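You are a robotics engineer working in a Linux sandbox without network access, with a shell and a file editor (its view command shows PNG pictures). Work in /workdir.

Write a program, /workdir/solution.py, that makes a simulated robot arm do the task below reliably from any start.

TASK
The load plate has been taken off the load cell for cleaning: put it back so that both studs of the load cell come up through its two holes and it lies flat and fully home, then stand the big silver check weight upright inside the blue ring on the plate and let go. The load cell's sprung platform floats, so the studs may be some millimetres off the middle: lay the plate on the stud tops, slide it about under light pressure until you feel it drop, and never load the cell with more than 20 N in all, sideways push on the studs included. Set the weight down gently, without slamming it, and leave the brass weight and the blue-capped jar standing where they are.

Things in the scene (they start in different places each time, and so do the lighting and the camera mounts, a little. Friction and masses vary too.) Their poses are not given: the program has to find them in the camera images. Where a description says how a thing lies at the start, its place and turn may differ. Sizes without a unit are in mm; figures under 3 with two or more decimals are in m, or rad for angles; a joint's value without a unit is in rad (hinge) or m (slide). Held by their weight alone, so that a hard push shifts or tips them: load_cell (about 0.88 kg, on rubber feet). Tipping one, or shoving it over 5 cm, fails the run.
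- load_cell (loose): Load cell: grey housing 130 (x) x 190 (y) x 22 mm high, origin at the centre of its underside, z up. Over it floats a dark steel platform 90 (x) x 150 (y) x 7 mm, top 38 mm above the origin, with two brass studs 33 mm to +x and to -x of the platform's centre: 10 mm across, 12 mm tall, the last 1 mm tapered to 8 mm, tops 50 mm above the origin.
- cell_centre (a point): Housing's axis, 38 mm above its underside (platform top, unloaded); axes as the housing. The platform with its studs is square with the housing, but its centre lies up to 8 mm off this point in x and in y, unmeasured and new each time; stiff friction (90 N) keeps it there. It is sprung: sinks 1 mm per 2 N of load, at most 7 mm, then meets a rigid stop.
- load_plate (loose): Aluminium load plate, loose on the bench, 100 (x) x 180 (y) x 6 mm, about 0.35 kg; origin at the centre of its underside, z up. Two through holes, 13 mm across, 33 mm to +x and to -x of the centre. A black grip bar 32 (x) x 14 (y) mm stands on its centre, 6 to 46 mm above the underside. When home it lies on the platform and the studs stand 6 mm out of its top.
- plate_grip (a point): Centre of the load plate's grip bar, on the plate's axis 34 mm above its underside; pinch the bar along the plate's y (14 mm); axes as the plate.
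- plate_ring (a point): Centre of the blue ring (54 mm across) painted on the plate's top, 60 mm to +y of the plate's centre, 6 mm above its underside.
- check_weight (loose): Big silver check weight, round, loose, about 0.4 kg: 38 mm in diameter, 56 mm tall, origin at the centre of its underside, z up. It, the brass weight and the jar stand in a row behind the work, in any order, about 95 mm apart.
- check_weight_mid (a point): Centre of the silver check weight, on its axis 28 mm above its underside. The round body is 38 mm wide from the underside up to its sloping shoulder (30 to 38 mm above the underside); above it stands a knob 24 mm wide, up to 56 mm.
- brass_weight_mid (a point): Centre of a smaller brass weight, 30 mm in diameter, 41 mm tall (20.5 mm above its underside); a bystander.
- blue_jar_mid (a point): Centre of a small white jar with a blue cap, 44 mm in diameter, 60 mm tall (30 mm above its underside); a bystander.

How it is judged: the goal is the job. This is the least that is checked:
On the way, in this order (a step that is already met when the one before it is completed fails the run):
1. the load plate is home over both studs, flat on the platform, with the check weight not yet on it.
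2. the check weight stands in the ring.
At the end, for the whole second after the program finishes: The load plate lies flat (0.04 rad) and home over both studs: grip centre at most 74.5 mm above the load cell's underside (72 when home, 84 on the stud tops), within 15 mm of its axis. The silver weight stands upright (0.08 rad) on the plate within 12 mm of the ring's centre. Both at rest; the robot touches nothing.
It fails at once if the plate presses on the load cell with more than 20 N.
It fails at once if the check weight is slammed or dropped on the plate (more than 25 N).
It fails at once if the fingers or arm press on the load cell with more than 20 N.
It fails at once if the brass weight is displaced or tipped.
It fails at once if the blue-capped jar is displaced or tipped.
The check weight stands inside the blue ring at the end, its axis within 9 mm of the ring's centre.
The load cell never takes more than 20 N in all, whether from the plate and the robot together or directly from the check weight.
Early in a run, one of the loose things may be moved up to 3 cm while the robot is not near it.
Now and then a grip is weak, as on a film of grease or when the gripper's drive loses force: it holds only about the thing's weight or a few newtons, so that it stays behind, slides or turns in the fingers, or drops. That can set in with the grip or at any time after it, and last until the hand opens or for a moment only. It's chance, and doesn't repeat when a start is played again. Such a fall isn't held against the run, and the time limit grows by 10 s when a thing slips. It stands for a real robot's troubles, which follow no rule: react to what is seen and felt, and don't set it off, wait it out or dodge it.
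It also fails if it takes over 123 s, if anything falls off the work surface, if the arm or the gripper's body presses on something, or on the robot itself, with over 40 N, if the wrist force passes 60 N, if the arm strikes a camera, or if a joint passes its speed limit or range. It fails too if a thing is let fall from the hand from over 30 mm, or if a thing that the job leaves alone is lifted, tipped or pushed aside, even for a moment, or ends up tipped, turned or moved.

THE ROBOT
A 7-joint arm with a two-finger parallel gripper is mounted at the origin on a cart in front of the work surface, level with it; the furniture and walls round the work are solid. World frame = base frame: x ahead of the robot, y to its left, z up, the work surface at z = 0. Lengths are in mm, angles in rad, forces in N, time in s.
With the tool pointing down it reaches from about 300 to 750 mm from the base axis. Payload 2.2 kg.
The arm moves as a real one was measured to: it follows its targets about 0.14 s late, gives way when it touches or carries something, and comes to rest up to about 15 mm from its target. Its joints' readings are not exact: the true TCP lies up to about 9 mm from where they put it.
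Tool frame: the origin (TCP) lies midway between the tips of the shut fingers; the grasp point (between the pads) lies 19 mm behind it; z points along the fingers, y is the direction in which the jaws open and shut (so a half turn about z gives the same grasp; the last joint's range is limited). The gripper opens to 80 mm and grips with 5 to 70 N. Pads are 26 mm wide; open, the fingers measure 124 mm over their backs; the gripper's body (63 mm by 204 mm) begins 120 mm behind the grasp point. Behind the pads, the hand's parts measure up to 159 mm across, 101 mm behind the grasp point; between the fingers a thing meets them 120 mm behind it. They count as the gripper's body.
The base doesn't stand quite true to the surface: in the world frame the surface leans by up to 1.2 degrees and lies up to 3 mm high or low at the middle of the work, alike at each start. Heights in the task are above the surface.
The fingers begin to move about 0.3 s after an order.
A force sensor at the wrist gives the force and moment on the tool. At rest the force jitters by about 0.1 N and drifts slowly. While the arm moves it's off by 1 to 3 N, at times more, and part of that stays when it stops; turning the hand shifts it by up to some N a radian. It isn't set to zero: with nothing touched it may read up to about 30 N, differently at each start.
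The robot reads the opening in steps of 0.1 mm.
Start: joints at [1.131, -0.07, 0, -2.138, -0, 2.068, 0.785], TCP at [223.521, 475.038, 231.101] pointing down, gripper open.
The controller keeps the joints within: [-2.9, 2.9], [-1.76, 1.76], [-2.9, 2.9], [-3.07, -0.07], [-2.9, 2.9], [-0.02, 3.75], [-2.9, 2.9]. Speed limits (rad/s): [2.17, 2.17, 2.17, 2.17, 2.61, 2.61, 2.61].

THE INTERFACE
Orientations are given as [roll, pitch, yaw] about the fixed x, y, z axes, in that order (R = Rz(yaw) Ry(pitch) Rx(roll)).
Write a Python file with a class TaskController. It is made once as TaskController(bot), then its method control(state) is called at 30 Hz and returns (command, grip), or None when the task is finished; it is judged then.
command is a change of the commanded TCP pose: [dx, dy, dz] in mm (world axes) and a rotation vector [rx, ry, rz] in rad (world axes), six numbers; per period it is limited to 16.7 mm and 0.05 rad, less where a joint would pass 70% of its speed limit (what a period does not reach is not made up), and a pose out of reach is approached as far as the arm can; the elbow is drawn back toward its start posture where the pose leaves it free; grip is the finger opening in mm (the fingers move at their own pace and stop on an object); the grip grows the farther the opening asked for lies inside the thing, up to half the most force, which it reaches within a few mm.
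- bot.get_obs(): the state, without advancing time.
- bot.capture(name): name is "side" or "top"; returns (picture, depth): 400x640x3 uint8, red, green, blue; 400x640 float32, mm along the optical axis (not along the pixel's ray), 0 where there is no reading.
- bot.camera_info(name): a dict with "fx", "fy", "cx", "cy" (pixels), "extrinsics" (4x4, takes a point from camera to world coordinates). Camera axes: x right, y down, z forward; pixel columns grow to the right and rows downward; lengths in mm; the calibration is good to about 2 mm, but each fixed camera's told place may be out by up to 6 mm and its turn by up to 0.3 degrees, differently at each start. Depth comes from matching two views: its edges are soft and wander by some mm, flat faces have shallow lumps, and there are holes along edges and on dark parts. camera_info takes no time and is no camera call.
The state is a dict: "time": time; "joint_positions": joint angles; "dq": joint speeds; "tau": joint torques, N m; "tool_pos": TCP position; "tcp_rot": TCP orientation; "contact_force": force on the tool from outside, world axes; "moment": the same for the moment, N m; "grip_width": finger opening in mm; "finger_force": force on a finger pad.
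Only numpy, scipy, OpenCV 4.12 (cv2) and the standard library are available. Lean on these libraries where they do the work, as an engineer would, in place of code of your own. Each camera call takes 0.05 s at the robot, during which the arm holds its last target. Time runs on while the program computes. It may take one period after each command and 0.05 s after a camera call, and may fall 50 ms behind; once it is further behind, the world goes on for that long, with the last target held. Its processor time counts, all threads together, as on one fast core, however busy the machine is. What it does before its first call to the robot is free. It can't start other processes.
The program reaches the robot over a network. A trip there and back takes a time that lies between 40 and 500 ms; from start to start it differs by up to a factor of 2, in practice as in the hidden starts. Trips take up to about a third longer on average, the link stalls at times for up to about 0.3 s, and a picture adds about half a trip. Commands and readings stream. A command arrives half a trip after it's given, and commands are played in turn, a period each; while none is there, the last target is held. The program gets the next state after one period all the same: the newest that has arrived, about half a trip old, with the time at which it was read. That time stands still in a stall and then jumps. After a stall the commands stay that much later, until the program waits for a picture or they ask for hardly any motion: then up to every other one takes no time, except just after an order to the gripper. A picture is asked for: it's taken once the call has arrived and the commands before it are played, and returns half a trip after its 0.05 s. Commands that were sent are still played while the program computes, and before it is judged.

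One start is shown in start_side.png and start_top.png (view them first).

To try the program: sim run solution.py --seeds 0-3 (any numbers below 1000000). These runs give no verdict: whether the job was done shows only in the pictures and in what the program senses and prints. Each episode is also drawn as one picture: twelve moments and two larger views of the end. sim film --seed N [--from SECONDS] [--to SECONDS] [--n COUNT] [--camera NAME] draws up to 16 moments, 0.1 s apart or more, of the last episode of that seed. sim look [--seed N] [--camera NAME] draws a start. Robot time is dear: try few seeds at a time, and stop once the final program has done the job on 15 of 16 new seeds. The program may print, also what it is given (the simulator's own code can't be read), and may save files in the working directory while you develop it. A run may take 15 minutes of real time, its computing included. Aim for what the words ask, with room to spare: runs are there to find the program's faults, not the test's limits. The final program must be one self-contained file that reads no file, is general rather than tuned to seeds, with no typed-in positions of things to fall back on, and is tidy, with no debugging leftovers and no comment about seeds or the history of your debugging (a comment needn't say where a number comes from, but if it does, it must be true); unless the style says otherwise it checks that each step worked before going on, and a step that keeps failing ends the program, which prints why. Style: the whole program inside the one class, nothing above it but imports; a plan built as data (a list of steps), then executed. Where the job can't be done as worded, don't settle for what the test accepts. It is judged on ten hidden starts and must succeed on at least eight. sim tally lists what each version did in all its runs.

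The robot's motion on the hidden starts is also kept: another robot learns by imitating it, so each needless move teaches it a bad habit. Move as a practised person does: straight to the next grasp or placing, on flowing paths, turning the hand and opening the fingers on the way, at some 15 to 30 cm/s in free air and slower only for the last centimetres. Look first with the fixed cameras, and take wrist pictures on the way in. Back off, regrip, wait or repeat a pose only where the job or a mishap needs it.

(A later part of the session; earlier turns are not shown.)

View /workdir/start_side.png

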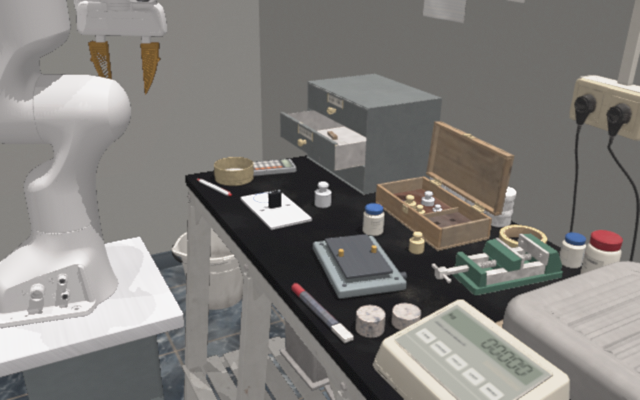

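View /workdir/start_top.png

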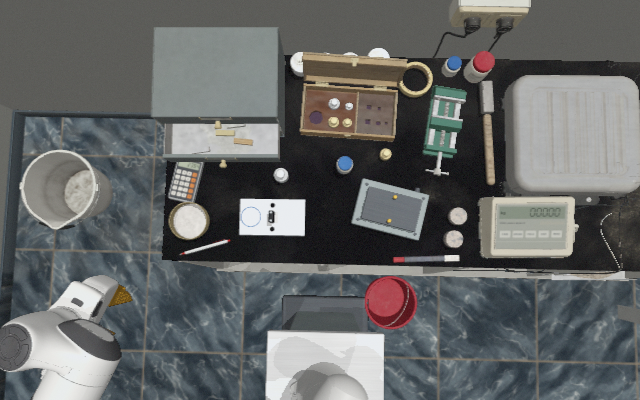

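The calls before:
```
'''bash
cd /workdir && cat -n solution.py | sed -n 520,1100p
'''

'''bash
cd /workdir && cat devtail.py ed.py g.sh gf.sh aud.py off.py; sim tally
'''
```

```text
   520	        """Top points of the clutter and of the named loose things."""
   521	        def box(pos, rot, x, y, z):
   522	            grid = np.meshgrid(np.linspace(-x, x, 2 + x // 5), np.linspace(-y, y, 2 + y // 5), [z])
   523	            return pos + np.stack(grid, axis=-1).reshape(-1, 3) @ rot.T
   524	
   525	        parts = [self.clutter]
   526	        if "cell" in things:
   527	            parts += [box(*self.cell, 70, 100, 22), box(*self.cell, 45, 75, 38), box(*self.cell, 38, 5, 50)]
   528	        if "plate" in things:
   529	            parts += [box(*self.plate, 50, 90, 6), box(*self.plate, 16, 7, 46)]
   530	        if "weight" in things:
   531	            parts += [box(self.weight, np.eye(3), 17, 17, 56)]
   532	        return np.vstack(parts)
   533	
   534	    def hand_clearance(self, pose, opening, points):
   535	        x, y, up = ((points - pose[:3]) @ self.rot(pose)).T
   536	        back = opening / 2 + np.clip(3 + 0.47 * up, 3, 40)
   537	        fingers = np.c_[abs(x) - np.where(up > 110, 18, 13), abs(y) - back, -up]
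   538	        body = np.c_[abs(x) - 32, abs(y) - 104, 139 - up]
   539	        wrist = np.c_[np.hypot(x, y) - 65, 205 - up]
   540	        return min(np.linalg.norm(part.clip(0), axis=1).min() for part in (fingers, body, wrist))
   541	
   542	    def wrist_angle(self, pos, yaw):
   543	        return np.arctan2(pos[1], pos[0]) - yaw + np.pi / 4
   544	
   545	    def plate_grasp(self):
   546	        """Pinch across the bar, turning the wrist least and leaning away from tall things."""
   547	        pos, rot = self.plate
   548	        cell_yaw = np.arctan2(self.cell[1][1, 0], self.cell[1][0, 0])
   549	        points = self.obstacles("cell", "weight")
   550	        options = []
   551	        for half_turns in range(-2, 3):
   552	            yaw = np.arctan2(rot[1, 0], rot[0, 0]) + half_turns * np.pi
   553	            end = cell_yaw + np.pi * round((yaw - cell_yaw) / np.pi)
   554	            if max(abs(self.wrist_angle(pos, yaw)), abs(self.wrist_angle(self.cell[0], end))) < 2.65:
   555	                options.append((abs(yaw - self.ref[5]), yaw, half_turns))
   556	        _, yaw, half_turns = min(options)
   557	        options = []
   558	        for lean in (0, 0.1, -0.1, 0.2, -0.2, 0.3, -0.3):
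   559	            for tips in (17, 23):
   560	                hand = rot @ self.turn(self.UP * np.pi * half_turns) @ self.turn([0, lean, 0])
   561	                angles = Rotation.from_matrix(hand).as_euler("xyz")
   562	                angles[2] += 2 * np.pi * round((yaw - angles[2]) / (2 * np.pi))
   563	                pose = np.r_[pos + rot[:, 2] * (tips + 15) - 15 * hand[:, 2], angles]
   564	                room = min(self.hand_clearance(pose, 52, points), 14)
   565	                options.append((room - 12 * abs(lean) - 0.2 * tips, pose))
   566	        return max(options, key=lambda option: option[0])[1]
   567	
   568	    def weight_grasp(self):
   569	        """The hand pose and opening that leave most room to the weight's neighbours."""
   570	        points = self.obstacles("cell", "plate")
   571	        points = np.vstack([points[np.linalg.norm(points[:, :2] - self.weight[:2], axis=1) < 140], [0, 0, 0]])
   572	        yaws = [yaw for yaw in self.ref[5] + np.radians(np.arange(-170, 171, 10))
   573	                if max(abs(self.wrist_angle(pos, yaw)) for pos in (self.weight, self.ring())) < 2.6]
   574	        options = []
   575	        for lean in (0, 0.15, -0.15, 0.3, -0.3):
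   576	            for yaw in yaws:
   577	                for opening, tips in ((62, 10), (54, 10), (54, 16), (48, 16)):
   578	                    pose = self.above(np.r_[self.weight + (tips + 10) * self.UP, 0, lean, yaw], -10)
   579	                    room = min(self.hand_clearance(pose, opening, points), (opening - 38) / 2 + 3)
   580	                    cost = 0.1 * tips + 1.5 * abs(yaw - self.ref[5]) + 6 * abs(lean)
   581	                    options.append((room - cost, room, pose, opening))
   582	            _, room, pose, opening = max(options, key=lambda option: option[0])
   583	            if room > 10:
   584	                break
   585	        return pose, opening
   586	
   587	    def plate_route(self, goal):
   588	        """The shortest carry that keeps the plate clear, drawing it out first if it is overhung."""
   589	        points = self.obstacles("weight", "cell")
   590	        points = points[np.linalg.norm(points[:, :2] - (self.ref + goal)[:2] / 2, axis=1) < 350]
   591	
   592	        def gaps(pose):
   593	            """Distances to the plate. Tall things may overhang it but leave the lowest 65 mm free."""
   594	            pos, rot = self.held(pose)
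   595	            x, y, z = ((points - pos) @ rot).T
   596	            below = np.where(points[:, 2] > 90, 65 - pos[2], -z)
   597	            return np.linalg.norm(np.c_[abs(x) - 50, abs(y) - 90, below].clip(0), axis=1)
   598	
   599	        wanted = np.minimum(gaps(self.ref) - 3, 18)
   600	        options = []
   601	        for distance, angle in [(0, 0)] + [(d, a) for d in (35, 65, 100) for a in np.radians([210, 180, 240, 150])]:
   602	            legs, rise = [], self.ref.copy()
   603	            if distance:
   604	                rise[:3] += [distance * np.cos(angle), distance * np.sin(angle), 30]
   605	                legs = [(self.ref + np.r_[12 * self.UP, 0, 0, 0], 100), (rise.copy(), 200)]
   606	            rise[2] += max(85 - self.held(rise)[0][2], 0)
   607	            poses = self.route(legs + [(rise, 200), (goal, 250)])
   608	            cramped = sum(np.max(wanted - gaps(pose), initial=0) for pose in poses[::3])
   609	            if cramped < 3:
   610	                return poses
   611	            options.append((cramped + distance / 30, poses))
   612	        return min(options, key=lambda option: option[0])[1]
   613	
   614	    def weight_route(self, goal):
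   615	        """Lift, cross and come down, no higher than what stands in the way requires."""
   616	        points = self.obstacles("cell", "plate")
   617	        start, line = self.ref[:2], goal[:2] - self.ref[:2]
   618	        share = np.clip((points[:, :2] - start) @ line / max(line @ line, 1), 0, 1)
   619	        aside = np.linalg.norm(points[:, :2] - start - share[:, None] * line, axis=1)
   620	        height = np.max(points[(aside < 50) & (points[:, 2] < 100), 2], initial=44) + 24
   621	        rise, over = self.ref.copy(), goal.copy()
   622	        rise[2] = over[2] = max(height - self.hold[0][2], goal[2])
   623	        return self.route([(rise, 180), (over, 220), (goal, 120)])
   624	
   625	    # ------------------------------------------------------------------ servo
   626	
   627	    def to_world(self, pose):
   628	        pos = pose[:3] - self.offset
   629	        return pos + self.UP * (self.slope @ (pos - self.WORK)[:2]), self.rot(pose)
   630	
   631	    @staticmethod
   632	    def twist(start, end):
   633	        return np.r_[end[0] - start[0], Rotation.from_matrix(end[1] @ start[1].T).as_rotvec()]
   634	
   635	    def jacobians(self):
   636	        """Jacobians (m, rad) at the flange and at the fingertips."""
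   637	        rot, pos, axes, origins = np.eye(3), np.zeros(3), [], []
   638	        for (a, d, alpha), angle in zip(self.LINKS, self.state["joint_positions"]):
   639	            pos = pos + a * rot[:, 0]
   640	            rot = rot @ self.turn([np.radians(alpha), 0, 0]) @ self.turn([0, 0, angle])
   641	            pos = pos + d * rot[:, 2]
   642	            axes.append(rot[:, 2])
   643	            origins.append(pos)
   644	        return [np.vstack([np.cross(axes, pos + reach * rot[:, 2] - origins).T / 1000, np.transpose(axes)])
   645	                for reach in (self.FLANGE, self.TOOL)]
   646	
   647	    def servo(self):
   648	        """The command for self.ref: led by what friction and the load take, and slowly trimmed."""
   649	        aim, now = self.to_world(self.ref), self.to_world(self.hand())
   650	        step = self.twist(self.aims[-1], aim)
   651	        self.aims.append(aim)
   652	
   653	        # The arm runs late, so its error is taken from the nearest of the recent aims.
   654	        places = np.array([pos for pos, _ in self.aims])
   655	        turns = np.array([rot for _, rot in self.aims])
   656	        distance = np.linalg.norm(places - now[0], axis=1) + 140 * np.linalg.norm(turns - now[1], axis=(1, 2))
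   657	        error = self.twist(now, self.aims[distance.argmin()])
   658	        speed = np.linalg.norm(self.twist(self.aims[0], aim) * [1, 1, 1, 200, 200, 200]) / 0.7
   659	        slack, most = np.repeat([0.25, 0.002], 3), np.repeat([14, 0.03], 3)
   660	        change = (error - error.clip(-slack, slack)) * self.trim_axes * 1.1 * self.DT / (1 + (speed / 50) ** 2)
   661	        change = (self.trim + change).clip(-most, most) - self.trim
   662	        self.trim += change
   663	
   664	        flange, tool = self.jacobians()
   665	        metres = np.repeat([1e-3, 1], 3)
   666	        self.sense = np.clip(self.sense + np.linalg.pinv(tool) @ ((step + change) * metres) / 0.001, -1, 1)
   667	        torque = self.FRICTION * self.sense + tool[2] * self.load
   668	        lead = tool @ np.linalg.solve(flange.T @ self.K_FLANGE @ flange + self.K_JOINT, torque) / metres
   669	        self.lead += 0.35 * (lead - self.lead)
   670	
   671	        extra = self.trim + self.lead
   672	        command = self.twist(self.sent, (aim[0] + extra[:3], self.turn(extra[3:]) @ aim[1]))
   673	        command /= max(1, np.linalg.norm(command[:3]) / 16, np.linalg.norm(command[3:]) / 0.048)
   674	        self.sent = self.sent[0] + command[:3], self.turn(command[3:]) @ self.sent[1]
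   675	        return command
   676	
   677	    # ------------------------------------------------------------------ cameras
   678	
   679	    def look(self, name):
   680	        rgb, depth = self.bot.capture(name)
   681	        self.state = self.bot.get_obs()
   682	        self.forces.extend([self.state["contact_force"]] * 2)
   683	        if name not in self.cams:
   684	            self.cams[name] = self.levelled_camera(self.bot.camera_info(name), rgb, depth)
   685	        rgb = rgb.astype(np.float32)
   686	        points = self.cloud(self.cams[name], depth)
   687	        reach = np.hypot(points[..., 0], points[..., 1])
   688	        return {"cam": self.cams[name], "rgb": rgb, "points": points, "z": np.nan_to_num(points[..., 2]),
   689	                "grey": cv2.transform(rgb, np.full((1, 3), 1 / 3)),
   690	                "yellow": cv2.transform(rgb, np.array([[0.5, 0.5, -1]])),
   691	                # From the side, an edge on a light backdrop may be either arris of the plate.
   692	                "backdrop": 125 if name == "side" else 255,
   693	                "near": (reach > 300) & (reach < 760)}
   694	
   695	    @staticmethod
   696	    def cloud(cam, depth):
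   697	        v, u = np.indices(depth.shape, dtype=np.float32)
   698	        depth = np.where(depth > 0, depth, np.float32("nan"))
   699	        return cv2.transform(cv2.merge([u * depth, v * depth, depth]), np.c_[cam["R"] @ np.linalg.inv(cam["K"]), cam["t"]])
   700	
   701	    def levelled_camera(self, info, rgb, depth):
   702	        """The camera's pose in the bench frame, from a plane fitted to the bare dark bench."""
   703	        pose = np.asarray(info["extrinsics"])
   704	        cam = {"K": np.array([[info["fx"], 0, info["cx"]], [0, info["fy"], info["cy"]], [0, 0, 1]]),
   705	               "R": pose[:3, :3], "t": pose[:3, 3]}
   706	        points = self.cloud(cam, depth) - self.WORK
   707	        bare = (rgb.max(axis=2) < 85) & (abs(points) < [200, 380, 22]).all(axis=2)
   708	        plane = self.fit_plane(points[cv2.erode(bare.astype(np.uint8), np.ones((5, 5))) > 0])
   709	        level = self.turn([-plane[1], plane[0], 0])
   710	        cam.update(R=level @ cam["R"], slope=plane[:2],
   711	                   t=level @ (cam["t"] - self.WORK - plane[2] * self.UP) + self.WORK)
   712	        return cam
   713	
   714	    @staticmethod
   715	    def fit_plane(points):
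   716	        return np.linalg.lstsq(np.c_[points[:, :2], np.ones(len(points))], points[:, 2], rcond=None)[0]
   717	
   718	    @staticmethod
   719	    def project(cam, points):
   720	        pixels = (np.asarray(points) - cam["t"]) @ (cam["R"] @ cam["K"].T)
   721	        return pixels[..., :2] / pixels[..., 2:]
   722	
   723	    @staticmethod
   724	    def lift(cam, pixel, z):
   725	        ray = cam["R"] @ np.linalg.solve(cam["K"], [*pixel, 1])
   726	        return cam["t"] + ray * (z - cam["t"][2]) / ray[2]
   727	
   728	    @staticmethod
   729	    def sample(image, pixels):
   730	        pixels = np.float32(pixels).reshape(-1, pixels.shape[-2], 2)
   731	        return cv2.remap(image, pixels, None, cv2.INTER_LINEAR, borderMode=cv2.BORDER_REPLICATE)
   732	
   733	    @staticmethod
   734	    def blobs(mask, least, most, opening=1):
   735	        """Masks and centres of the connected regions with least to most pixels."""
   736	        mask = cv2.morphologyEx(mask.astype(np.uint8), cv2.MORPH_OPEN, np.ones((opening, opening)))
   737	        count, labels, stats, centres = cv2.connectedComponentsWithStats(mask, connectivity=4)
   738	        return [(labels == i, centres[i]) for i in range(1, count) if least <= stats[i, cv2.CC_STAT_AREA] <= most]
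   739	
   740	    @staticmethod
   741	    def spot(image, pixel, radius):
   742	        """Sub-pixel centre of the bright spot near pixel."""
   743	        grid = np.stack(np.meshgrid(*[np.arange(-radius, radius + 1)] * 2), axis=-1)
   744	        for _ in range(3):
   745	            patch = cv2.getRectSubPix(image, grid.shape[:2], tuple(map(float, pixel)))
   746	            patch = patch - np.median(patch)
   747	            weight = np.clip(patch - 0.25 * patch.max(), 0, 0.4 * patch.max()) + 1e-6
   748	            pixel = pixel + np.tensordot(weight, grid, 2) / weight.sum()
   749	        return pixel
   750	
   751	    def match_shape(self, view, image, hulls, anchor, window, reach):
   752	        """Pixel shift and score of the best match of convex 3-D parts, drawn in a window
   753	        (left, up, right, down) round anchor, to the image."""
   754	        corner = np.round(self.project(view["cam"], anchor)) - window[:2]
   755	        size = np.add(window[:2], window[2:])
   756	        drawing = np.zeros(size[::-1] * 4, np.uint8)
   757	        for hull in hulls:
   758	            pixels = (self.project(view["cam"], hull) - corner + 0.5) * 4 - 0.5
   759	            cv2.fillConvexPoly(drawing, cv2.convexHull(np.int32(pixels * 16)), 255, shift=4)
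   760	        patch = cv2.getRectSubPix(image, tuple(map(int, size + 2 * reach)), tuple(corner + (size - 1) / 2))
   761	        scores = cv2.matchTemplate(cv2.resize(patch, None, fx=4, fy=4),
   762	                                   cv2.GaussianBlur(np.float32(drawing), (0, 0), 2), cv2.TM_CCOEFF_NORMED)
< truncated lines 244-292 >
...s studs on a platform of the right height."""
   812	        for platform, _ in self.blobs((abs(top["z"] - 44) < 16) & top["near"], 1000, 4000, 5):
   813	            studs = sorted((self.lift(top["cam"], self.spot(top["yellow"], centre, 4), 46)
   814	                            for _, centre in self.blobs(platform & (top["yellow"] > 40), 4, 30)), key=lambda p: p[0])
   815	            if len(studs) == 2 and self.cell_from(*studs):
   816	                return self.cell_from(*studs)
   817	        return None
   818	
   819	    def see_studs(self, side):
   820	        """Pixels of both studs, looked for round where they were."""
   821	        brass = cv2.morphologyEx(side["yellow"], cv2.MORPH_TOPHAT, np.ones((11, 11)))
   822	        brass = cv2.blur(cv2.morphologyEx(brass, cv2.MORPH_OPEN, np.ones((3, 3))), (5, 5))
   823	        expected = self.project(side["cam"], self.studs())
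   824	        shifts = np.stack(np.meshgrid(np.arange(-24, 25), np.arange(-12, 13)), axis=-1).reshape(-1, 1, 2)
   825	        scores = self.sample(brass, expected + shifts).min(axis=1)
   826	        if scores.max() < 12:
   827	            return None
   828	        return [self.spot(side["yellow"], pixel, 6) for pixel in expected + shifts[scores.argmax()]]
   829	
   830	    def track_cell(self, side, other_shift=None):
   831	        """Take the studs' place from the side picture. A small difference from the top camera is
   832	        the error of their mounts, so all that was seen from above shifts along. If the difference
   833	        at another thing is given the smaller one counts, as either may have been moved."""
   834	        pixels = self.see_studs(side)
   835	        cell = pixels and self.cell_from(*(self.lift(side["cam"], pixel, 44) for pixel in pixels))
   836	        if not cell:
   837	            return
   838	        shift = cell[0] - self.cell[0]
   839	        if other_shift is not None:
   840	            shift = min(shift, other_shift * [1, 1, 0], key=np.linalg.norm)
   841	        if np.linalg.norm(shift) < 22:
   842	            self.cams["top"]["t"] += shift
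   843	            self.weight, self.clutter = self.weight + shift, self.clutter + shift
   844	        unturned = np.linalg.norm(cell[1] - self.cell[1]) < 0.06
   845	        self.cell = cell[0], self.cell[1] if unturned else cell[1]
   846	
   847	    # ------------------------------------------------------------------ plate
   848	
   849	    def outline(self, cam, pos, rot):
   850	        """Points on the plate's silhouette and their outward directions, in the plate's frame."""
   851	        eye, points, outward = (cam["t"] - pos) @ rot, [], []
   852	        for axis in (0, 1):
   853	            half = self.PLATE[1 - axis] / 2 - 8
   854	            for sign in (-1, 1):
   855	                edge = np.zeros((int(half / 2), 3))
   856	                edge[:, axis] = sign * self.PLATE[axis] / 2
   857	                edge[:, 1 - axis] = np.linspace(-half, half, len(edge))
   858	                edge[:, 2] = 0 if sign * eye[axis] > self.PLATE[axis] / 2 else self.PLATE[2]
   859	                points.append(edge)
   860	                outward.append(np.tile(sign * np.eye(3)[axis], (len(edge), 1)))
   861	        return np.vstack(points), np.vstack(outward)
   862	
   863	    def circle(self):
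   864	        """Points on the painted ring and their outward directions, in the plate's frame."""
   865	        angle = np.linspace(0, 2 * np.pi, 60, endpoint=False)
   866	        outward = np.c_[np.cos(angle), np.sin(angle), np.zeros_like(angle)]
   867	        return [0, self.RING_Y, self.PLATE[2]] + 26.5 * outward, outward
   868	
   869	    def trace(self, view, pos, rot, curve, reach, painted):
   870	        """Where the picture has an edge, or a blue line, across each point of a curve on the
   871	        plate. Returns the points for which it is clear, their pixels and the normals there."""
   872	        points, outward = curve
   873	        pixels = self.project(view["cam"], pos + points @ rot.T)
   874	        along = self.project(view["cam"], pos + (points + np.cross(self.UP, outward)) @ rot.T) - pixels
   875	        normal = along[:, ::-1] * [-1, 1] / np.linalg.norm(along, axis=1, keepdims=True)
   876	        steps = np.arange(-reach - 1, reach + 1.01, 0.25)
   877	        across = pixels[:, None] + steps[:, None] * normal[:, None]
   878	        grey, yellow = self.sample(view["grey"], across), self.sample(view["yellow"], across)
   879	        if painted:
   880	            signal = np.median(yellow, axis=1, keepdims=True) - yellow[:, 4:-4]
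   881	            best = signal.argmax(axis=1)
   882	            clear = (signal.max(axis=1) > 8) & (grey.min(axis=1) > 60)
   883	        else:
   884	            # The largest ratio picks the plate's outer edge rather than a shadow on it.
   885	            signal, ratio = grey[:, :-8] - grey[:, 8:], (grey[:, :-8] + 5) / (grey[:, 8:] + 5)
   886	            best = ratio.argmax(axis=1)
   887	            clear = (ratio.max(axis=1) > 1.15) & (grey[np.arange(len(grey)), best + 8] < view["backdrop"])
   888	        clear &= yellow.max(axis=1) < 25
   889	        steps = steps[4:-4]
   890	        weight = signal.clip(0) ** 2 * (abs(steps - steps[best, None]) < 1.3)
   891	        pixels = pixels + normal * (weight @ steps / (weight.sum(axis=1) + 1e-9))[:, None]
   892	        return points[clear], pixels[clear], normal[clear]
   893	
   894	    def fit_plate(self, view, pos, rot, axes):
   895	        """Fit outline and ring to the picture by sliding the plate in its plane and turning it
   896	        about the given axes. Returns the pose and the share of the outline that agrees."""
   897	        cam, quality = view["cam"], 0.0
   898	        for reach in (3, 2, 2):
   899	            outline = self.outline(cam, pos, rot)
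   900	            edge = self.trace(view, pos, rot, outline, reach, painted=False)
   901	            ring = self.trace(view, pos, rot, self.circle(), reach, painted=True)
   902	            if len(edge[0]) < 20:
   903	                return pos, rot, 0.0
   904	            points, pixels, normal = map(np.vstack, zip(edge, ring, ring))
   905	
   906	            def moved(x):
   907	                return pos + rot[:, :2] @ x[:2], rot @ self.turn(np.eye(3)[:, axes] @ x[2:] / 100)
   908	
   909	            def misfit(x):
   910	                at, turned = moved(x)
   911	                return ((self.project(cam, at + points @ turned.T) - pixels) * normal).sum(axis=1)
   912	
   913	            fit = optimize.least_squares(misfit, np.zeros(2 + len(axes)), loss="cauchy",
   914	                                         f_scale=reach / 5, max_nfev=8)
   915	            pos, rot = moved(fit.x)
   916	            quality = (abs(fit.fun[:len(edge[0])]) < 0.9).sum() / len(outline[0])
   917	        return pos, rot, quality
   918	
   919	    def scan_plate(self, view, pos, rot, span, turns):
   920	        """Coarse search over shifts and turns for an outline brighter inside than outside."""
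   921	        cam, best = view["cam"], (-np.inf, pos, rot)
   922	        grid = np.stack(np.meshgrid(*[np.arange(-span, span + 1, 4)] * 2), axis=-1).reshape(-1, 2) @ rot[:, :2].T
   923	        shifts = (self.project(cam, pos + grid) - self.project(cam, pos))[:, None]
   924	        points, outward = (part[::2] for part in self.outline(cam, pos, rot))
   925	        for vector in turns:
   926	            turned = rot @ self.turn(vector)
   927	            inner, outer = (self.sample(view["grey"], self.project(cam, pos + (points + d * outward) @ turned.T) + shifts)
   928	                            for d in (-5, 5))
   929	            scores = np.clip((inner - outer) / (inner + outer + 1), -0.1, 0.2).mean(axis=1)
   930	            if scores.max() > best[0]:
   931	                best = scores.max(), pos + grid[scores.argmax()], turned
   932	        return best[1:]
   933	
   934	    def track_plate(self, view, pos, rot, axis):
   935	        """Find the plate again; it may have turned about its z axis (2) or about the pinch (1)."""
   936	        turns = np.outer([0, 0.07, -0.07, 0.14, -0.14, 0.21, -0.21, 0.28, -0.28, 0.35, -0.35], np.eye(3)[axis])
   937	        found = self.fit_plate(view, *self.scan_plate(view, pos, rot, 48, turns), [axis])
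   938	        if axis == 1 and abs(found[1][:, 0] @ rot[:, 2]) < 0.045:
   939	            return self.fit_plate(view, found[0] + self.UP * (pos - found[0])[2], rot, [])
   940	        return found
   941	
   942	    def find_plate(self, top):
   943	        """The plate's pose, +y toward the ring: a raised dark bar with the right outline round it."""
   944	        cam, grey = top["cam"], top["grey"]
   945	        filled = cv2.morphologyEx(grey, cv2.MORPH_CLOSE, np.ones((11, 11)))
   946	        dark = (filled - grey > 60) & (filled > 110) & top["near"] & (top["z"] > 18) & (top["z"] < 115)
   947	        valid = top["near"] & (grey > 110) & (cv2.dilate(np.uint8(dark), np.ones((9, 9))) == 0)
   948	        best = (None, None, 0.55)
   949	        for bar, centre in self.blobs(cv2.dilate(np.uint8(dark), np.ones((3, 3))), 40, 400):
   950	            disc = cv2.circle(np.zeros(grey.shape, np.uint8), tuple(map(int, centre)), 17, 1, -1)
   951	            face = top["points"][valid & (disc > 0)]
   952	            if len(face) < 300:
   953	                continue
   954	            z = np.median(face[:, 2])
   955	            pos, rot = self.lift(cam, centre, z + 25) - 31 * self.UP, np.eye(3)
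   956	            if z < 12:
   957	                pos[2] = 0
   958	            else:
   959	                plane = self.fit_plane(face)
   960	                rot = self.turn([np.arctan(plane[1]), -np.arctan(plane[0]), 0])
   961	            found = self.scan_plate(top, pos, rot, 8, np.outer(np.arange(0, np.pi, 0.08), self.UP))
   962	            best = max(best, self.fit_plate(top, *found, [2]), key=lambda fit: fit[2])
   963	        pos, rot, _ = best
   964	        if pos is None:
   965	            return None
   966	        ring = self.circle()[0]
   967	        ends = [rot, rot @ self.turn(self.UP * np.pi)]
   968	        return pos, min(ends, key=lambda end: np.median(self.sample(top["yellow"], self.project(cam, pos + ring @ end.T))))
   969	
   970	    def see_plate_home(self, side):
   971	        """True if brass shows above the plate at both studs and the plate is felt or seen to lie low."""
   972	        pos, rot = self.held()
   973	        felt = pos[2] + self.sag() < self.PLATFORM + 4 and self.force()[2] > 2.5
   974	        rot = self.turn(self.UP * np.arctan2(rot[1, 0], rot[0, 0]))
   975	        centre = self.cell[0] + (self.PLATFORM - 2) * self.UP
   976	        pos, _, quality = self.fit_plate(side, centre, rot, [])
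   977	        seen = quality > 0.45 and np.linalg.norm(pos - centre) < 5
   978	        studs = self.project(side["cam"], self.studs(self.STUD_TOP - 5))
   979	        brass = self.sample(cv2.dilate(side["yellow"], np.ones((3, 3))), studs)
   980	        self.dbg = (pos - centre, round(quality, 2), brass, felt)
   981	        if brass.min() < 25 or not (felt or seen):
   982	            return False
   983	        self.plate = (pos + centre) / 2 if seen else centre, rot
   984	        self.see_fingers(side, self.plate)
   985	        return True
   986	
   987	    # ------------------------------------------------------------------ weight and clutter
   988	
   989	    def find_weight(self, top):
   990	        """The foot of the free-standing silver cylinder of the right height."""
   991	        base = cv2.morphologyEx(cv2.medianBlur(top["z"], 5), cv2.MORPH_OPEN, np.ones((23, 23)))
   992	        for blob, centre in self.blobs((top["z"] - base > 26) & top["near"] & (base < 50), 60, 260, 3):
   993	            colour = np.median(top["rgb"][blob], axis=0)
   994	            floor = np.median(base[blob])
   995	            floor = 0 if floor < 12 else floor
   996	            if np.ptp(colour) > 25 or colour.mean() < 110 or not 46 < np.percentile(top["z"][blob], 95) - floor < 66:
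   997	                continue
   998	            if floor:
   999	                return self.lift(top["cam"], centre, floor + 35) - 35 * self.UP
  1000	            disc = cv2.circle(np.zeros(blob.shape, np.uint8), tuple(map(int, centre + 0.5)), 12, 1, -1)
  1001	            for shape, middle in self.blobs((disc > 0) & (top["grey"] > 95), 135, 215, 3):
  1002	                return self.lift(top["cam"], middle, 19) - 19 * self.UP
  1003	        return None
  1004	
  1005	    def track_weight(self, side):
  1006	        angle = np.linspace(0, 2 * np.pi, 16)
  1007	        parts = [self.weight + [[r * np.cos(a), r * np.sin(a), z] for r, z in rings for a in angle]
  1008	                 for rings in (((19, 0), (19, 30), (11, 38)), ((11, 38), (12, 52), (8, 56)))]
  1009	        silver = np.clip((side["rgb"].min(axis=2) - 50) / 70, 0, 1)
  1010	        shift, score = self.match_shape(side, silver, parts, self.weight, (14, 31, 14, 9), 18)
  1011	        self.dbg = shift, score
  1012	        if score < 0.7:
  1013	            return None
  1014	        return self.lift(side["cam"], self.project(side["cam"], self.weight) + shift, self.weight[2])
  1015	
  1016	    def see_weight_in_ring(self, side):
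  1017	        """True if something silver and as tall as the weight stands on the ring."""
  1018	        points = side["points"] - self.ring()
  1019	        points = points[(np.hypot(points[..., 0], points[..., 1]) < 36) & (abs(points[..., 2] - 40) < 25)
  1020	                        & (side["grey"] > 70) & (abs(side["yellow"]) < 20)]
  1021	        if len(points) < 100:
  1022	            return False
  1023	        # The camera sees the near flank, about half a radius in front of the axis.
  1024	        miss = np.median(points, axis=0) + 9 * self.sight()
  1025	        self.dbg = miss
  1026	        return np.percentile(points[:, 2], 97) > 42 and np.linalg.norm(miss[:2]) < 9
  1027	
  1028	    def find_clutter(self, top):
  1029	        """Points on whatever else stands on the bench, raised to the local top: depth edges are soft."""
  1030	        z = cv2.medianBlur(top["z"], 3)
  1031	        tops = cv2.dilate(z, np.ones((5, 5)))
  1032	        smear = (tops < 90) & (cv2.dilate(z, np.ones((9, 9))) > 90)
  1033	        points = np.dstack([top["points"][..., :2], tops])[(z > 16) & ~smear]
  1034	        points = points[(abs(points - self.WORK) < [260, 450, 260]).all(axis=1) & (points[:, 0] > 340)]
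  1035	        loose = (abs((points - self.cell[0]) @ self.cell[1])[:, :2] < [76, 106]).all(axis=1) & (points[:, 2] < 52)
  1036	        for pos in (self.plate[0], self.weight):
  1037	            loose |= (np.linalg.norm((points - pos)[:, :2], axis=1) < 28) & (points[:, 2] < 70)
  1038	        points = points[~loose]
  1039	        return points[np.unique(np.int32(points[:, :2] / 5) @ [1000, 1], return_index=True)[1]]
```

```text

import pickle
AUDIT=True
FAULT={}
Base=TaskController
class TaskController(Base):
    def __init__(s,bot):
        s.log=[];s.extra=[];s.pics=[];s.tag='';s.dbg=None
        np.set_printoptions(precision=1,suppress=True,linewidth=200)
        super().__init__(bot)
        def wrap(n,a):
            def g():
                s.tag=n;s.marks.append('%s %.1f'%(n,s.state['time']));return (yield from a())
            return g
        s.marks=[];s.plan=[(n,wrap(n,a),f) for n,a,f in s.plan]
    def say(s,*a):print('  %.1f'%s.state['time'],*a)
    def look(s,n):
        v=super().look(n);s.pics.append((n,s.tag,v['rgb'].astype('uint8'),v['points'].astype('float16'),dict(v['cam']),s.state,s.hand()));s.extra.append((s.cell,s.plate,s.hold,s.offset.copy(),s.weight));return v
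    def see_fingers(s,*a):
        super().see_fingers(*a);s.say('offset',s.offset)
    def track_plate(s,v,pos,rot,axis):
        r=super().track_plate(v,pos,rot,axis);s.say('plate',r[0]-pos,np.degrees(Rotation.from_matrix(rot.T@r[1]).as_rotvec()),'q%.2f'%r[2],'to cell',r[0]-s.cell[0]);return r
    def see_plate_home(s,v):
        r=super().see_plate_home(v);s.say('home',r,*s.dbg,'z %.1f'%s.held()[0][2],s.force());return r
    def track_cell(s,v,*a):
        c=s.cell;w=s.weight;super().track_cell(v,*a);s.say('cell',s.cell[0]-c[0],'shift',s.weight-w)
    def refresh(s,v):
        c,w=s.cell[0],s.weight;r=super().refresh(v);s.say('refresh',r,s.cell[0]-c,s.weight-w);return r
    def pinch(s,*a):
        r=yield from super().pinch(*a);s.say('closed',s.ref[:3],np.degrees(s.ref[4:]),'err',s.hand()[:3]-s.ref[:3],s.state['grip_width'],s.force());return r
    def see_weight_in_ring(s,v):
        r=super().see_weight_in_ring(v);s.say('inring',r,s.dbg);return r
    def track_weight(s,v):
        r=super().track_weight(v);s.say('trackw',s.dbg);return r
    def execute(s):
        yield from super().execute()
        if s.hold is None and AUDIT:
            s.tag='audit';yield from s.look_from_aside()
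    def lower(s,g,*a,**k):
        r=yield from super().lower(g,*a,**k);s.say('touch',s.hand()[:3]-g[:3],s.force());return r
    def search(s,g):
        r=yield from super().search(g);s.say('search',r,s.hand()[:3]-g[:3],s.force());return r
    def control(s,st):
        try:r=super().control(st)
        except Exception:
            import traceback;print(traceback.format_exc());r=None
        f=FAULT.get(int(s.bot.camera_info('top')['extrinsics'][0,3]*1000))
        if f and r is not None:
            if s.tag==f[0]:s.nf=getattr(s,'nf',0)+1
            if f[1]*30<getattr(s,'nf',0) and getattr(s,'ng',0)<f[2]*30:s.ng=getattr(s,'ng',0)+1;r=(r[0],f[3])
        s.log.append((s.tag,s.ref.copy(),s.hand(),s.grip,st,s.force(1),s.trim.copy(),s.lead.copy()))
        if st['time']>118:r=None
        if r is None:
            n='data/r%d.pkl'%int(s.bot.camera_info('top')['extrinsics'][0,3]*1000)
            pickle.dump((s.log,s.pics,dict(extra=s.extra,cell=s.cell,plate=s.plate,weight=s.weight)),open(n,'wb'));print(n,' '.join(m.split()[-1] for m in s.marks))
            F=[np.linalg.norm(l[5]) for l in s.log if l[0] in('slide plate home','set weight down')];W=[(round(l[4]['time'],1),l[0],round(l[4]['finger_force'])) for l in s.log if l[0].split()[0] in('carry','lay','slide','set') and l[3]==0 and l[4]['finger_force']<30];print('maxF %.1f'%max(F+[0]),'weak',W[:2],W[-1:],len(W))
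        return r
class Ed:
    def __init__(s,f):s.f=f;s.s=open(f).read()
    def rep(s,a,b):
        assert a in s.s,a
        s.s=s.s.replace(a,b)
    def cut(s,a,b,new=''):
        i=s.s.index(a);j=s.s.index(b,i);s.s=s.s[:i]+new+s.s[j:]
    def save(s):open(s.f,'w').write(s.s)
sh go.sh $1;  python3 aud.py $(grep -o 'data/r[0-9]*' last.txt | cut -c7-)
cat solution.py devtail.py | sed "s/^FAULT={}/FAULT=$2/" > dev.py; sim run dev.py --seeds $1 | grep -v -E "printed:|drawn" | sed "s/  peaks.*limit):/ /" | tee last.txt; python3 aud.py $(grep -o 'data/r[0-9]*' last.txt | cut -c7-)
import sys
from fit import *
T_=[]
for f in sys.argv[1:]:
    log,pics,info=pickle.load(open('data/r%s.pkl'%f,'rb'))
    p=pics[-1];v=view(p);c.plate=info['plate'];c.cell=info['cell']
    def by(p):
        g=p[2].astype('f');P=p[3].astype('f');near=(P[...,0]>400)&(P[...,0]<668)&(abs(P[...,1])<290)&(P[...,2]>15)&(P[...,2]<70);y=g[...,:2].mean(2)-g[...,2];o=[]
        for m,lo,hi in((y<-45,60,300),((y>28)&(g.mean(2)>100),45,160)):
            o.append([x[1] for x in c.blobs(m&(cv2.dilate(near.astype('uint8'),np.ones((7,7)))>0),lo,hi,3)][:1])
        return o
    a,b=by(pics[0]),by(p)
    pos,rot,q=c.fit_plate(v,*c.plate,[2]);R0=c.ring();c.plate=pos,rot;R=c.ring()
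    u,w=c.project(p[4],R).astype(int);k=10
    im=cv2.resize(p[2][w-16:w+17,u-16:u+17,::-1],None,fx=k,fy=k,interpolation=cv2.INTER_CUBIC)
    t=np.linspace(0,6.3,30)
    for r,z,col in((19,30,(0,0,255)),(12,53,(0,160,0))):
        for x in c.project(p[4],R+np.c_[r*np.cos(t),r*np.sin(t),z+0*t]):cv2.circle(im,tuple(((x-[u-16,w-16]+.5)*k).astype(int)),1,col,-1)
    cv2.putText(im,f,(5,15),0,.5,(0,100,255));T_.append(im)
    P=p[3].astype('f');z=P[...,2];onplate=(abs((P-pos)@rot)[...,:2]<[42,82]).all(2)&(z<52)
    print(f,'plate',pos-info['plate'][0],'ring',R-R0,'q%.2f'%q,'ztop %.1f'%np.median(z[onplate]),'bystander px',[(x[0]-y[0]) if x and y else None for x,y in zip(a,b)])
T_+=[T_[0]*0]*(-len(T_)%4)
cv2.imwrite('t1.png',np.vstack([np.hstack(T_[i:i+4]) for i in range(0,len(T_),4)]))
from u import *
import time,sys
from solution import TaskController as T
np.set_printoptions(precision=1,suppress=True,linewidth=200)
st=pickle.load(open('data/e393067.pkl','rb'))[0][0][3]
class Bot:
    def __init__(s,D):s.D=D
    def get_obs(s):return st
    def capture(s,c):return s.D[c,0]
    def camera_info(s,c):return s.D[c]
for f in sorted(glob.glob('data/[cd]*.pkl')):
    c=T(Bot(pickle.load(open(f,'rb'))));t=time.process_time()
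    try:list(c.survey())
    except StopIteration as e:print(f,'FAIL',e);continue
    t1=time.process_time();side=c.look('side');c.track_cell(side);p=c.track_plate(side,*c.plate,axis=2);c.plate=p[:2];t2=time.process_time();cell=c.cell
    w=c.track_weight(side);d=c.dbg
    g=c.plate_grasp();room=c.hand_clearance(g,52,c.obstacles('cell','weight'));t3=time.process_time()
    c.ref=g.copy();c.offset*=0;c.slope=c.slope*0;c.state=dict(st,tool_pos=g[:3],tcp_rot=g[3:]+[np.pi,0,0]);c.take_hold(*c.plate)
    goal=c.hand_for(c.cell[0]+36*c.sight()+98*c.UP,c.seated_rot());r=c.plate_route(goal);t4=time.process_time()
    xs=max(max((c.held(q)[0]+c.held(q)[1]@[a,b,0])[0] if (c.held(q)[0]+c.held(q)[1]@[a,b,0])[1]>130 else 0 for a in(-50,50) for b in np.linspace(-90,90,30)) for q in r[::2] if c.held(q)[0][2]>60)
    L=np.linalg.norm(np.diff(r[:,:2],axis=0),axis=1).sum()-np.linalg.norm(r[0,:2]-r[-1,:2])
    c.plate=(c.cell[0]+36*c.UP,c.seated_rot());c.ref=goal;wg,op=c.weight_grasp();t5=time.process_time()
    print(f[5:12],np.diff([t,t1,t2,t3,t4,t5])*1000//1,'xmax %.0f'%xs,'q%.2f'%p[2],'w',None if w is None else (w-c.weight)[:2],'%.2f'%d[1],'g',g[:3],np.degrees(g[4:]),'%.0f'%room,'detour %.0f %.1fs'%(L,len(r)/30),'wg',wg[2].round(),op,np.degrees(wg[5]-goal[5]).round(),'%.0f'%c.hand_clearance(wg,op,c.obstacles('cell','plate')))
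version 1, cap.py: 6 runs, on seeds 0-5; peak wrist force 0 N, highest fall 0 mm, largest shift of a thing to be left alone 0 mm
version 2, cap.py: 24 runs, on seeds 6-29; peak wrist force 0 N, highest fall 0 mm, largest shift of a thing to be left alone 0 mm
version 3, exp1.py: 2 runs, on seeds 9-10; peak wrist force 43 N, highest fall 0 mm, largest shift of a thing to be left alone 0 mm
version 4, dev.py: 2 runs, on seeds 9-10; peak wrist force 5 N, highest fall 0 mm, largest shift of a thing to be left alone 0 mm
version 5, dev.py: 8 runs, on seeds 0-7; peak wrist force 8 N, highest fall 0 mm, largest shift of a thing to be left alone 0 mm
version 6, dev.py: 4 runs, on seeds 3-6; peak wrist force 5 N, highest fall 0 mm, largest shift of a thing to be left alone 0 mm
version 7, dev.py: 8 runs, on seeds 11-18; peak wrist force 12 N, highest fall 1 mm, largest shift of a thing to be left alone 0 mm
version 8, dev.py: 4 runs, on seeds 14-17; peak wrist force 5 N, highest fall 75 mm, largest shift of a thing to be left alone 7 mm
The program as it stands hasn't run.
```

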